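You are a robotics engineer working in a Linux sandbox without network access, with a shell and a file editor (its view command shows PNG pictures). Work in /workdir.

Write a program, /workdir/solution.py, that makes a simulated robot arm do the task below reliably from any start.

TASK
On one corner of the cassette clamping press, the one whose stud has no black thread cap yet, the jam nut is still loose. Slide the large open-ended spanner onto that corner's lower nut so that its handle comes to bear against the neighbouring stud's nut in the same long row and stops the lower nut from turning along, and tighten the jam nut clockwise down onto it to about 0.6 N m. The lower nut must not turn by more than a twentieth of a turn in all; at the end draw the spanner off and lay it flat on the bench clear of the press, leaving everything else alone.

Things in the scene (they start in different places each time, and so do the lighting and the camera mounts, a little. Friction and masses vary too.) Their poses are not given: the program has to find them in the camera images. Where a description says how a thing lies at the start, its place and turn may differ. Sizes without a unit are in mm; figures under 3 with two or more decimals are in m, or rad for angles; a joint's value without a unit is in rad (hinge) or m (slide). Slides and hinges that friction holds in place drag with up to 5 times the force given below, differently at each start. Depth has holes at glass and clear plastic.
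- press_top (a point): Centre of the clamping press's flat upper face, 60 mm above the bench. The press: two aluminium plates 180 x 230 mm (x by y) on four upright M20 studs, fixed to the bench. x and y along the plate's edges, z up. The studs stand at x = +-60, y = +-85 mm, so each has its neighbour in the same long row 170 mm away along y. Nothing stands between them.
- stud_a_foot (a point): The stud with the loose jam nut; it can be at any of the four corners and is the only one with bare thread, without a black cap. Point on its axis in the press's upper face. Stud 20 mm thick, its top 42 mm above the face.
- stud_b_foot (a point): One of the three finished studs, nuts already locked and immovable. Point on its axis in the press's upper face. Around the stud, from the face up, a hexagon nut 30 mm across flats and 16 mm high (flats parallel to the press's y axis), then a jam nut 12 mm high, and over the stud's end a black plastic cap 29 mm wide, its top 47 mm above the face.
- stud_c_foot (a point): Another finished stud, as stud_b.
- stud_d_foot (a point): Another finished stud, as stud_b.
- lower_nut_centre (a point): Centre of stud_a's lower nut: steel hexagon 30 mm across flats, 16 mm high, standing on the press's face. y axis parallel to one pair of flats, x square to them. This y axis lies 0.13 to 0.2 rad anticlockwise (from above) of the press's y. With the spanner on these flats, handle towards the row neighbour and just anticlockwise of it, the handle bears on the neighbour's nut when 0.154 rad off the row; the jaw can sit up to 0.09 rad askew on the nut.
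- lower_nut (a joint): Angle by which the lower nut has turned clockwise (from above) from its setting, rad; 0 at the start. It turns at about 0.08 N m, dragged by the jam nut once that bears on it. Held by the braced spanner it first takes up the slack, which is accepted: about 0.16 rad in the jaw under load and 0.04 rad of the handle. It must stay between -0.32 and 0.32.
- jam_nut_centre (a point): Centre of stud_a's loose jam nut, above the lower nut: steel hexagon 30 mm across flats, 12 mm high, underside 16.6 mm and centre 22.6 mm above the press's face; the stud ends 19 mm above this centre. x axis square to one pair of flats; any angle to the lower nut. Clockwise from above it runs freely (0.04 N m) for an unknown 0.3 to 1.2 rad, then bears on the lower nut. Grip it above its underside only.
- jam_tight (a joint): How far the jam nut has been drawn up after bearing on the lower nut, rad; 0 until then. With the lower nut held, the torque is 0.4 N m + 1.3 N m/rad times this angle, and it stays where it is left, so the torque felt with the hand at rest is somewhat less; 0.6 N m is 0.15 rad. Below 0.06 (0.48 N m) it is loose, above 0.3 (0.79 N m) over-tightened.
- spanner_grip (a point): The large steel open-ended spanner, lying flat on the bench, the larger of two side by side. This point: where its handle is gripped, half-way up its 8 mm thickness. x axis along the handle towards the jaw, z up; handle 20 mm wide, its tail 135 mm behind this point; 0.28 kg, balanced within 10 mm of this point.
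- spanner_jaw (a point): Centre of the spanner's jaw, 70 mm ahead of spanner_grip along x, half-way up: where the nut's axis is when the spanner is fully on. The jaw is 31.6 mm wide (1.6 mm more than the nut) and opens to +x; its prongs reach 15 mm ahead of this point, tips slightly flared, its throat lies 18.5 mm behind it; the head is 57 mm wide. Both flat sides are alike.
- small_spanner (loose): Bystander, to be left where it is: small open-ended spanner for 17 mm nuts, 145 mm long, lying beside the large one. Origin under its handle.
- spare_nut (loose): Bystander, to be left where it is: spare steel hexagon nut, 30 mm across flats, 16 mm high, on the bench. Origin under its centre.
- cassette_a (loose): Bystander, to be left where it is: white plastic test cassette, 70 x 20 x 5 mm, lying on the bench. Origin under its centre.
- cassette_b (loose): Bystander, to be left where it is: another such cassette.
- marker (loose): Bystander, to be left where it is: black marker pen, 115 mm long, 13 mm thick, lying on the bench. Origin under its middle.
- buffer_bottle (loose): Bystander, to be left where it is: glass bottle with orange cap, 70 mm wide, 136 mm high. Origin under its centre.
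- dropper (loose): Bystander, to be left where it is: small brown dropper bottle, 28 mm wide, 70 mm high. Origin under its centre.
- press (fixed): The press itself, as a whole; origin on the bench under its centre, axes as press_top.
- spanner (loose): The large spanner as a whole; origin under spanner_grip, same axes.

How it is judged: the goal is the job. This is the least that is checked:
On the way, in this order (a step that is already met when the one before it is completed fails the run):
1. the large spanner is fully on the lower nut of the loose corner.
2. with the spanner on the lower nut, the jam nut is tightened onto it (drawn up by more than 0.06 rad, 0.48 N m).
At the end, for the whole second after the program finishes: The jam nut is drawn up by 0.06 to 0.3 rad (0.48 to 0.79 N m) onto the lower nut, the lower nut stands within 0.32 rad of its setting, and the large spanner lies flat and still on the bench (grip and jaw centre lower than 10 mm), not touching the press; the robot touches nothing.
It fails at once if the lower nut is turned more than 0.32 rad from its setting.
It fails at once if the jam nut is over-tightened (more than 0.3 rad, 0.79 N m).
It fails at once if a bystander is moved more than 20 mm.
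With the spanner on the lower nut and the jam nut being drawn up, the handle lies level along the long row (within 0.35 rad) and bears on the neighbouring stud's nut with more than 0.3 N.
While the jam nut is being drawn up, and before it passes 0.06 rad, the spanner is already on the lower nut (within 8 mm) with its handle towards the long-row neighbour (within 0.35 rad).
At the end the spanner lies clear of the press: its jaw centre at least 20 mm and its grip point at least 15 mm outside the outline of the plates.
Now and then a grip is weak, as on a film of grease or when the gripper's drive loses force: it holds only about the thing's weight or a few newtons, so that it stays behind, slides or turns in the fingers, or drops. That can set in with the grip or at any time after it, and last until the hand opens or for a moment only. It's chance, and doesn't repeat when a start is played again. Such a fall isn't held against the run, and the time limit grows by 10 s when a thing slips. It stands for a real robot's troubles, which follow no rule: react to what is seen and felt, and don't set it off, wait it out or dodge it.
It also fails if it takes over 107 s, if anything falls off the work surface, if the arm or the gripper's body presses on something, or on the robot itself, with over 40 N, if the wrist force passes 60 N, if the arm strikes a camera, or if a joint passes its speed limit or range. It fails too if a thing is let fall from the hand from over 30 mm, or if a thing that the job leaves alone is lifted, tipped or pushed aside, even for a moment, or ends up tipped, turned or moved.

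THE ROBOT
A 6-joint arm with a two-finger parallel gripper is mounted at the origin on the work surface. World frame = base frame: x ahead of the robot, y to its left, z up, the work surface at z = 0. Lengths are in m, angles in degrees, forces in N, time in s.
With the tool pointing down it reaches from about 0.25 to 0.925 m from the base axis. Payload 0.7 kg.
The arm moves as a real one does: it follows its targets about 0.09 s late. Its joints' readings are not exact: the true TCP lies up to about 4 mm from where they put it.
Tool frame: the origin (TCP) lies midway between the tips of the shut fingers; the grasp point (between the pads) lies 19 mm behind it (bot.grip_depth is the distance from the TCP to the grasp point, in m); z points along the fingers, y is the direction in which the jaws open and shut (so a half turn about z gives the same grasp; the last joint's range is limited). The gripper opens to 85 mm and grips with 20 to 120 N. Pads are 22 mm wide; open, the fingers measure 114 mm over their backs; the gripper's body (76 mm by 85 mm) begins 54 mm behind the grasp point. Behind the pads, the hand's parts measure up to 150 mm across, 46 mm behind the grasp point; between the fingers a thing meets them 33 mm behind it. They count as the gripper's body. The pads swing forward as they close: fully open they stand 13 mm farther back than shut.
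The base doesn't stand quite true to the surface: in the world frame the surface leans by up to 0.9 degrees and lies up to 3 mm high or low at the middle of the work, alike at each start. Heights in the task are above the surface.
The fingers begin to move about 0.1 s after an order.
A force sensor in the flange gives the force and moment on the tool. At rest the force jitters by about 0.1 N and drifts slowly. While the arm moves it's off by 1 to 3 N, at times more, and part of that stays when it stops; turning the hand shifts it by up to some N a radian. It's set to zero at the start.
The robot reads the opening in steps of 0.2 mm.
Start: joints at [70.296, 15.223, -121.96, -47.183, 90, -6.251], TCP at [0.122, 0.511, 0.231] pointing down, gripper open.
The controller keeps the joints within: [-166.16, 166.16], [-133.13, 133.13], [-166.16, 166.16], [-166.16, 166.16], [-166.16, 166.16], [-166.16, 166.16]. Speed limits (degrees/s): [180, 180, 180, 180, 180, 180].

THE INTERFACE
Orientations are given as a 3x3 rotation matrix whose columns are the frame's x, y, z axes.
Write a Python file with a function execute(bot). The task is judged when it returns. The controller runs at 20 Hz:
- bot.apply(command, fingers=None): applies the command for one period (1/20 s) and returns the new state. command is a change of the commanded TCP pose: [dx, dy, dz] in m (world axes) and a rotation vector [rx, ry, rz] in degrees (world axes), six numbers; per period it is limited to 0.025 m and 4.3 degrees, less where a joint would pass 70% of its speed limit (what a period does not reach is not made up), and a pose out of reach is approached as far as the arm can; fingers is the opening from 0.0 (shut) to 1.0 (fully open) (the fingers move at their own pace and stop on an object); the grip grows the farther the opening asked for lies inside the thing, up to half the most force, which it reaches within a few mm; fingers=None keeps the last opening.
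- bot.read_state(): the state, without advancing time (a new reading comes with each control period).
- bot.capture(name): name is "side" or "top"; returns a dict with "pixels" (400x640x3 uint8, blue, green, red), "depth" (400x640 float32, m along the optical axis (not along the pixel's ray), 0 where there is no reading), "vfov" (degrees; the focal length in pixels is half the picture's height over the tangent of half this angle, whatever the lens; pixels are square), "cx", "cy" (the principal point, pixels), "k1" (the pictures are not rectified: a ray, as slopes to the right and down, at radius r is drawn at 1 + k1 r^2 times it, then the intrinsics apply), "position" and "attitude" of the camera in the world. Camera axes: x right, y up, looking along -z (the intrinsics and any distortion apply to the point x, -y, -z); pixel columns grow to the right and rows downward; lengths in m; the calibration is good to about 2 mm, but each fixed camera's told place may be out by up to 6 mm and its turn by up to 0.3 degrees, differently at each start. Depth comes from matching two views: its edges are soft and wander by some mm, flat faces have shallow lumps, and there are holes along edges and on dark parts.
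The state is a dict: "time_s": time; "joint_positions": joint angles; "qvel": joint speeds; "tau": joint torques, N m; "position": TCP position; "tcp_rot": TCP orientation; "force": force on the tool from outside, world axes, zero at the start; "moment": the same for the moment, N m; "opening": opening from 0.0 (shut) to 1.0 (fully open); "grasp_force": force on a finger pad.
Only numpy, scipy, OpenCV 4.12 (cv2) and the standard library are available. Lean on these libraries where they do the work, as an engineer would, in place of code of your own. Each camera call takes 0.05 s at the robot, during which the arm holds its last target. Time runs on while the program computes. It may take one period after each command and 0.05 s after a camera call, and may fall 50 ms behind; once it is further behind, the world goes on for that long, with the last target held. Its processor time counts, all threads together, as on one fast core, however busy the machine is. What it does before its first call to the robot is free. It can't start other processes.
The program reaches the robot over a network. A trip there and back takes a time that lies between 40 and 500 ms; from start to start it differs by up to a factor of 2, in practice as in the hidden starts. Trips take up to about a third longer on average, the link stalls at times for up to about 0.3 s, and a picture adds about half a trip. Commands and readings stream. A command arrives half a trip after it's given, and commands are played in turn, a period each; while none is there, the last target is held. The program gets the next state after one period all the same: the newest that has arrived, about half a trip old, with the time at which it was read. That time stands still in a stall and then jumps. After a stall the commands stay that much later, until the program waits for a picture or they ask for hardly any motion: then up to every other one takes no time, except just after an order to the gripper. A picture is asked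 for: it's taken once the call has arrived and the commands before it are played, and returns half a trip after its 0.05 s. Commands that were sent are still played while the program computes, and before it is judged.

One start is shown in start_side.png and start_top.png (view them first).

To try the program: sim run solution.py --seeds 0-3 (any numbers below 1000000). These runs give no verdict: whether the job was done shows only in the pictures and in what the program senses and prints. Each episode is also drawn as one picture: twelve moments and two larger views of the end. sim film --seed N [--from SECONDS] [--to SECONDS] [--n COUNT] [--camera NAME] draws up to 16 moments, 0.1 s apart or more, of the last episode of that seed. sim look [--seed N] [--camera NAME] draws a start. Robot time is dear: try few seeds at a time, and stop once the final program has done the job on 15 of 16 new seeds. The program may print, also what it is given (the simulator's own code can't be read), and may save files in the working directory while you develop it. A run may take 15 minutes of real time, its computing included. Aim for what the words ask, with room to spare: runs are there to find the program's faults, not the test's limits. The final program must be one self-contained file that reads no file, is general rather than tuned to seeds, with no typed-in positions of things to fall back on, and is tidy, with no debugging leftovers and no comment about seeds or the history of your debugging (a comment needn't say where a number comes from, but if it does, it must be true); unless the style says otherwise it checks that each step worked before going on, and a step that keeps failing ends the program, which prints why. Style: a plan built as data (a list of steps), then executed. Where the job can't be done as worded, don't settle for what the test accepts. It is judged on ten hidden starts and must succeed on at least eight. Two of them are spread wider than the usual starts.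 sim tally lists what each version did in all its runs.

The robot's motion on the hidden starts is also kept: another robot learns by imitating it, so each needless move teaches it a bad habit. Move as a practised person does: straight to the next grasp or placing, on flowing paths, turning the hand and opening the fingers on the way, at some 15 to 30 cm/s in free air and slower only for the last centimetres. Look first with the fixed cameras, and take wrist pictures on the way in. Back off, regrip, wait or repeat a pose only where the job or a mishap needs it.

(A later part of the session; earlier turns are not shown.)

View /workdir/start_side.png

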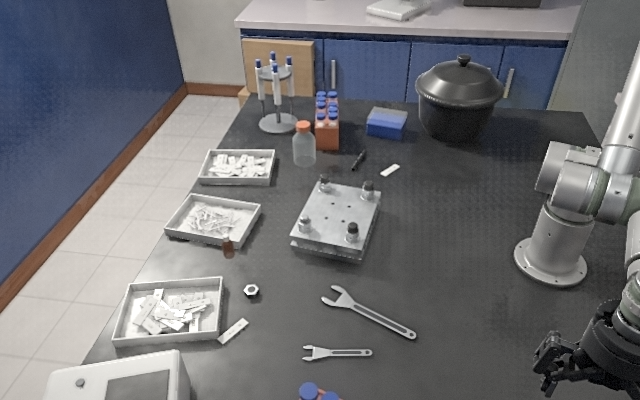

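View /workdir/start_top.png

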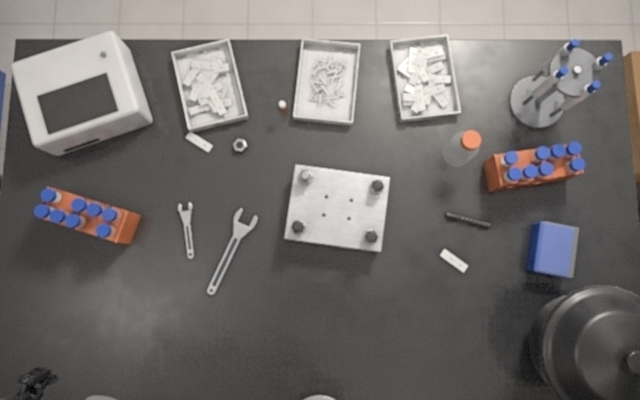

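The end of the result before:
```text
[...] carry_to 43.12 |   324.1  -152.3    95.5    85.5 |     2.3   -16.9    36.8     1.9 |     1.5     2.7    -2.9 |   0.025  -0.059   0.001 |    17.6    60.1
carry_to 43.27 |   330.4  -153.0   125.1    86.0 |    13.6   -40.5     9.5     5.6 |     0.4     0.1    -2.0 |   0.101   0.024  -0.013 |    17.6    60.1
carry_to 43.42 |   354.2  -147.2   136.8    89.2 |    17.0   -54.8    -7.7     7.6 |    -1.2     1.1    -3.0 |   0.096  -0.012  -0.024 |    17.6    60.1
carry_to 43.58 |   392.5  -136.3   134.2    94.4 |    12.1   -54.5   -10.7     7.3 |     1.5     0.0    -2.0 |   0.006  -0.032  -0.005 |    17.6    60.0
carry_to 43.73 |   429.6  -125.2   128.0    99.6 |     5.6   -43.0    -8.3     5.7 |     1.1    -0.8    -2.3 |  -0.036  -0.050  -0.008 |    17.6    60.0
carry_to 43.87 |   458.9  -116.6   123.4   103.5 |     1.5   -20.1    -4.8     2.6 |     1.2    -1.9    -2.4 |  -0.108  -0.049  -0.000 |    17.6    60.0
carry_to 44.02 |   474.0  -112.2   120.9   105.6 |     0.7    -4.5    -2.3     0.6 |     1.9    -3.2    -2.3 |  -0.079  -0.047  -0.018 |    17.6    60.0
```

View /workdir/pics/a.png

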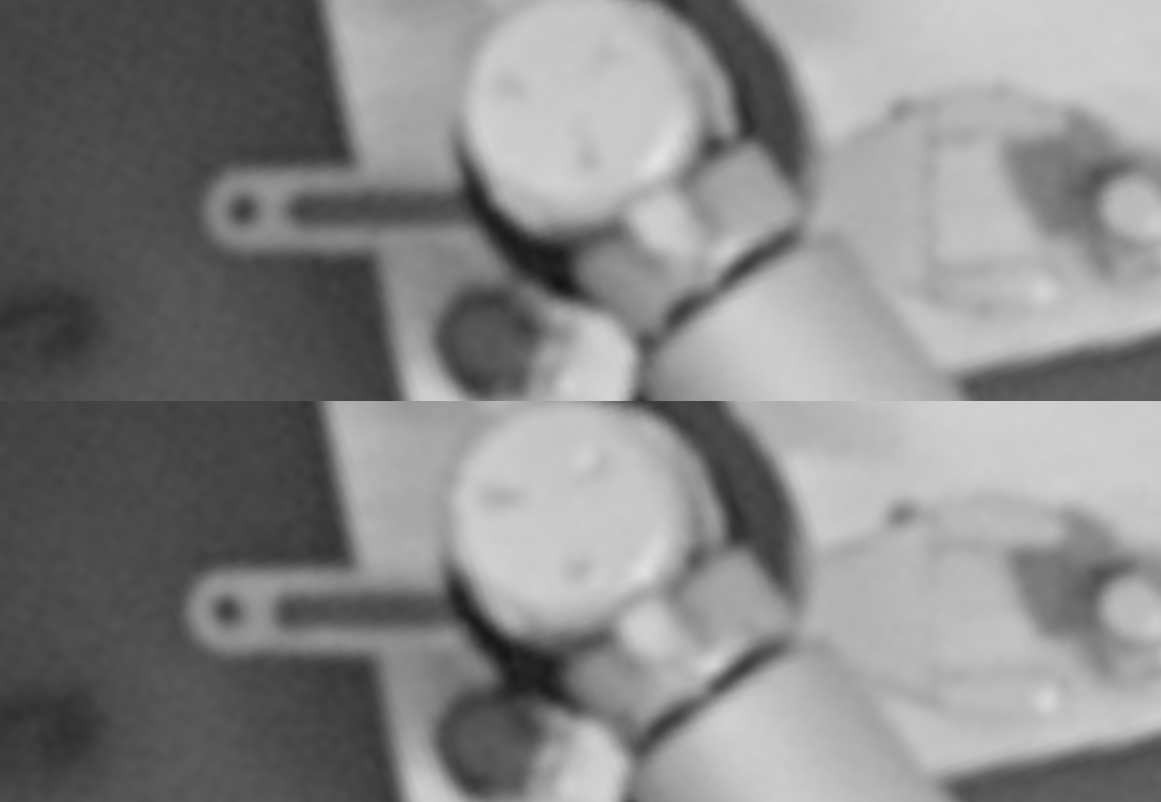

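```bash
cd /workdir && awk 'length>112{print FNR": "length}' solution.py; python3 - <<'E'
import re,ast
s=open('solution.py').read();t=ast.parse(s)
names={n.id for n in ast.walk(t) if isinstance(n,ast.Name) and isinstance(n.ctx,ast.Store)}|{n.name for n in ast.walk(t) if isinstance(n,(ast.FunctionDef,ast.ClassDef))}
print('used once:',[n for n in names if len(re.findall(r'\b'+n+r'\b',s))<2], 'seed' in s.lower())
E
sim run solution.py --seeds 500-507 | grep -v "printed:\|drawn" | sed 's/peaks.*limit)://'
```

```text
used once: ['execute'] False
seed 500: ran (30.41 s, 0.29 s of it while the program computed)
   {'wrist_N': 16.58, 'joint_speed': 0.36}
    jam nut tightened to 0.62 N m
    done
seed 501: ran (30.02 s, 0.29 s of it while the program computed)
   {'wrist_N': 26.55, 'joint_speed': 0.47}
    jam nut tightened to 0.62 N m
    done
seed 502: ran (30.62 s, 0.28 s of it while the program computed)
   {'wrist_N': 22.85, 'joint_speed': 0.49}
    jam nut tightened to 0.64 N m
    done
seed 503: ran (38.4 s, 0.44 s of it while the program computed)
   {'wrist_N': 26.33, 'joint_speed': 0.51}
    carry it to the press: the spanner slips in the fingers
    jam nut tightened to 0.68 N m
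    done
seed 504: ran (29.97 s, 0.26 s of it while the program computed)
   {'wrist_N': 37.68, 'joint_speed': 0.52}
    jam nut tightened to 0.61 N m
    done
seed 505: ran (29.67 s, 0.28 s of it while the program computed)
   {'wrist_N': 25.59, 'joint_speed': 0.42}
    jam nut tightened to 0.63 N m
    done
seed 506: ran (27.6 s, 0.28 s of it while the program computed)
   {'wrist_N': 27.69, 'joint_speed': 0.5}
    jam nut tightened to 0.65 N m
    done
seed 507: ran (40.99 s, 0.73 s of it while the program computed)
   {'wrist_N': 25.65, 'joint_speed': 0.48}
    jam nut tightened to 0.59 N m
    draw it off: the spanner slips in the fingers
    done
8 run
```

```bash
cd /workdir && sim run solution.py --seeds 508-515 | grep -v "printed:\|drawn" | sed 's/peaks.*limit)://'; sim tally; python3 - <<'E'
import cv2,glob,numpy as np
ims=[]
for s in range(500,516):
    f=sorted(glob.glob(f'/workdir/pics/film_*_{s}.png'))[-1];im=cv2.imread(f)[675:,600:];im=cv2.resize(im[130:400,130:530],(440,297));cv2.putText(im,str(s),(5,22),0,.7,(0,255,255),2);ims.append(im)
cv2.imwrite('/workdir/pics/a.png',np.vstack([np.hstack(ims[i:i+4]) for i in range(0,16,4)]))
E
```

View /workdir/pics/a.png

```text
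seed 508: ran (34.87 s, 0.3 s of it while the program computed)
   {'wrist_N': 20.97, 'joint_speed': 0.46}
    jam nut tightened to 0.63 N m
    draw it off: the spanner slips in the fingers
    done
seed 509: ran (28.17 s, 0.27 s of it while the program computed)
   {'wrist_N': 26.99, 'joint_speed': 0.44}
    jam nut tightened to 0.67 N m
    done
seed 510: ran (37.09 s, 0.51 s of it while the program computed)
   {'wrist_N': 19.34, 'joint_speed': 0.5}
    carry it to the press: the spanner slips in the fingers
    jam nut tightened to 0.68 N m
    done
seed 511: ran (36.15 s, 0.45 s of it while the program computed)
   {'wrist_N': 31.63, 'joint_speed': 0.5}
    carry it to the press: the spanner slips in the fingers
    jam nut tightened to 0.63 N m
    done
seed 512: ran (32.64 s, 0.28 s of it while the program computed)
   {'wrist_N': 20.0, 'joint_speed': 0.49}
    jam nut tightened to 0.61 N m
    done
seed 513: ran (28.57 s, 0.27 s of it while the program computed)
   {'wrist_N': 24.74, 'joint_speed': 0.5}
    jam nut tightened to 0.62 N m
    done
seed 514: ran (33.97 s, 0.27 s of it while the program computed)
   {'wrist_N': 28.91, 'joint_speed': 0.51}
    jam nut tightened to 0.60 N m
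    draw it off: the spanner slips in the fingers
    done
seed 515: ran (29.3 s, 0.26 s of it while the program computed)
   {'wrist_N': 18.84, 'joint_speed': 0.49}
    jam nut tightened to 0.61 N m
    done
8 run
versions 1-9: 73 runs
version 10, dev.py: 6 runs, on seeds 0-5; peak wrist force 35 N, highest fall 47 mm, largest shift of a thing to be left alone 4 mm
version 11, dev.py: 3 runs, on seeds 30-32; peak wrist force 21 N, highest fall 1 mm, largest shift of a thing to be left alone 0 mm
version 12, solution.py: 8 runs, on seeds 100-107; peak wrist force 28 N, highest fall 1 mm, largest shift of a thing to be left alone 0 mm
version 13, dev.py: 7 runs, on seeds 203,207,216,244,247,258,271; peak wrist force 34 N, highest fall 6 mm, largest shift of a thing to be left alone 0 mm
version 14, dev.py: 2 runs, on seeds 101,207; peak wrist force 21 N, highest fall 1 mm, largest shift of a thing to be left alone 0 mm
version 15, dev.py: 6 runs, on seeds 0-5; peak wrist force 31 N, highest fall 45 mm, largest shift of a thing to be left alone 7 mm
version 16, solution.py: 8 runs, on seeds 300-307; peak wrist force 26 N, highest fall 1 mm, largest shift of a thing to be left alone 0 mm
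version 17, dev.py: 1 runs, on seeds 303; peak wrist force 24 N, highest fall 1 mm, largest shift of a thing to be left alone 0 mm
version 18, solution.py: 16 runs, on seeds 400-415; peak wrist force 82 N, highest fall 2 mm, largest shift of a thing to be left alone 0 mm
version 19, dev.py: 1 runs, on seeds 414; peak wrist force 60 N, highest fall 0 mm, largest shift of a thing to be left alone 0 mm
version 20, dev.py: 3 runs, on seeds 0-1,414; peak wrist force 32 N, highest fall 33 mm, largest shift of a thing to be left alone 0 mm
version 21, solution.py as it stands: 16 runs, on seeds 500-515; peak wrist force 38 N, highest fall 10 mm, largest shift of a thing to be left alone 0 mm
```

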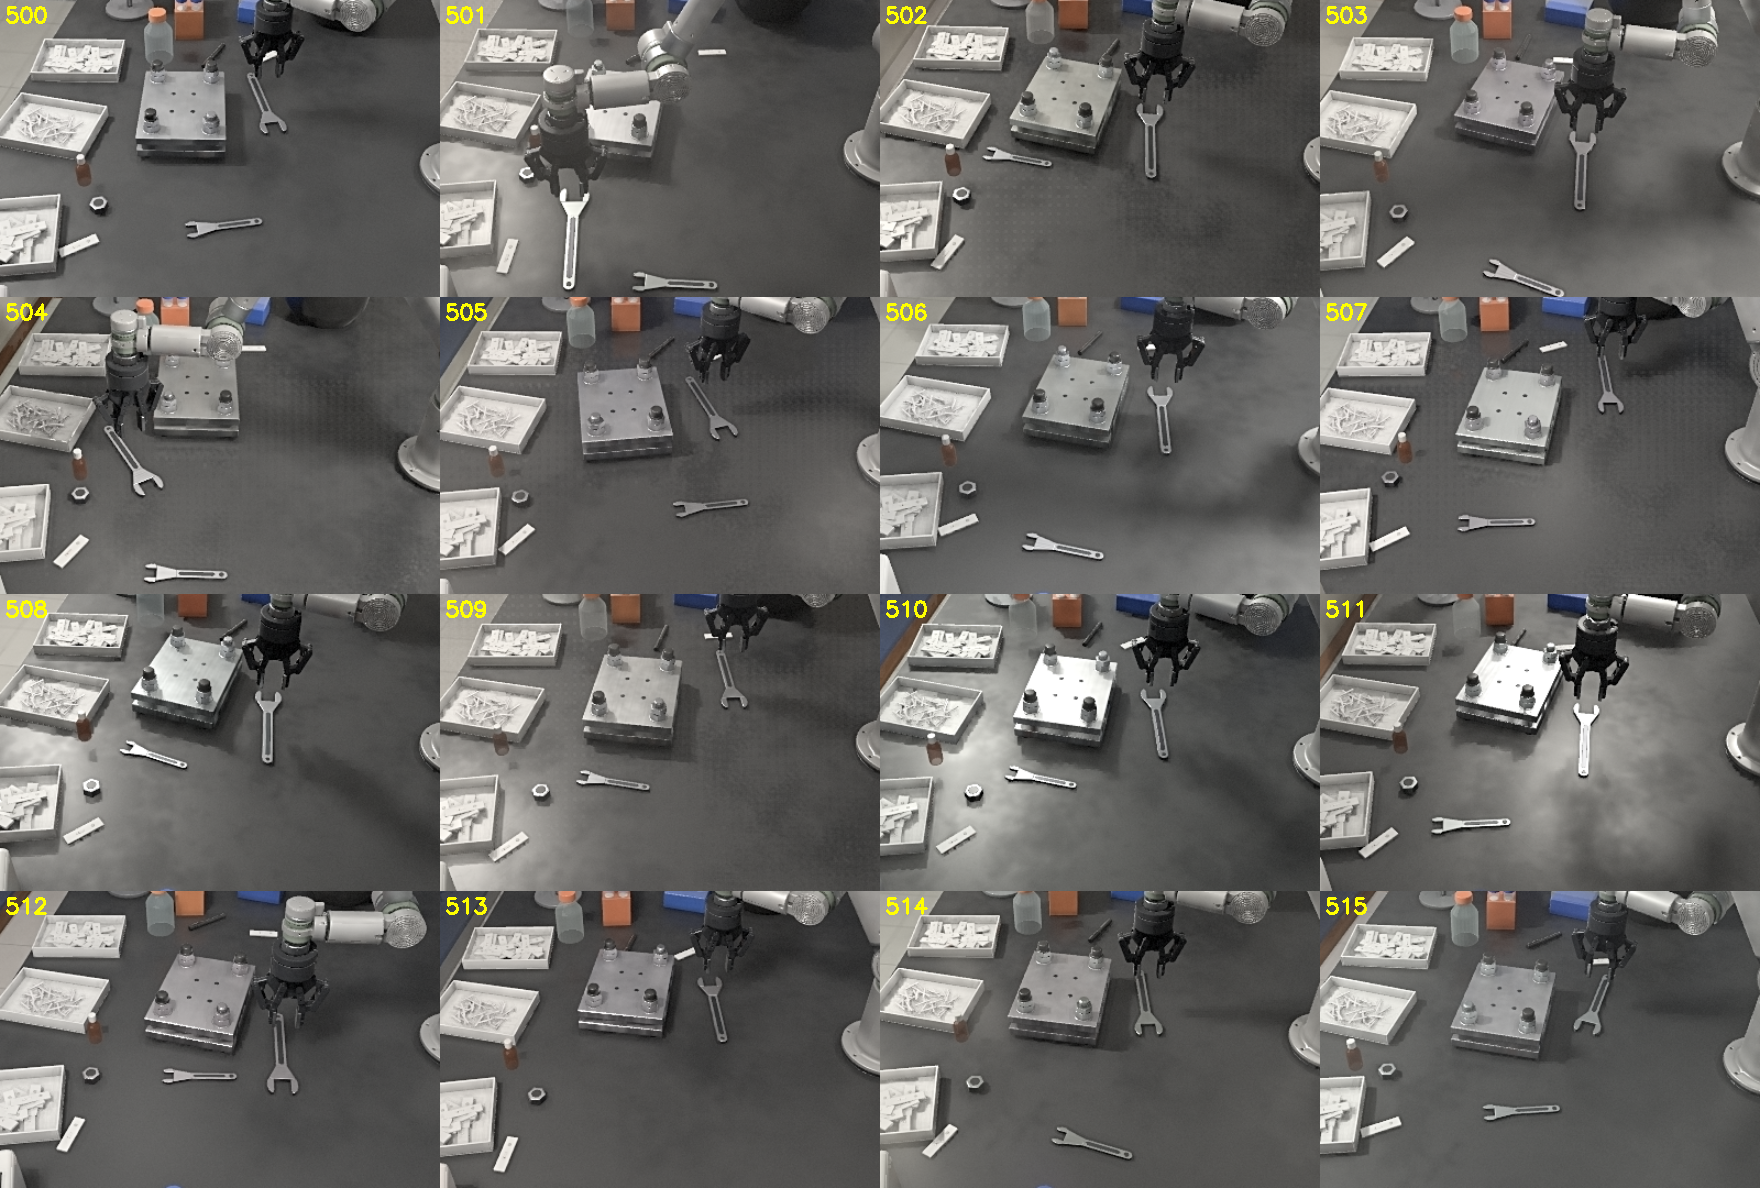

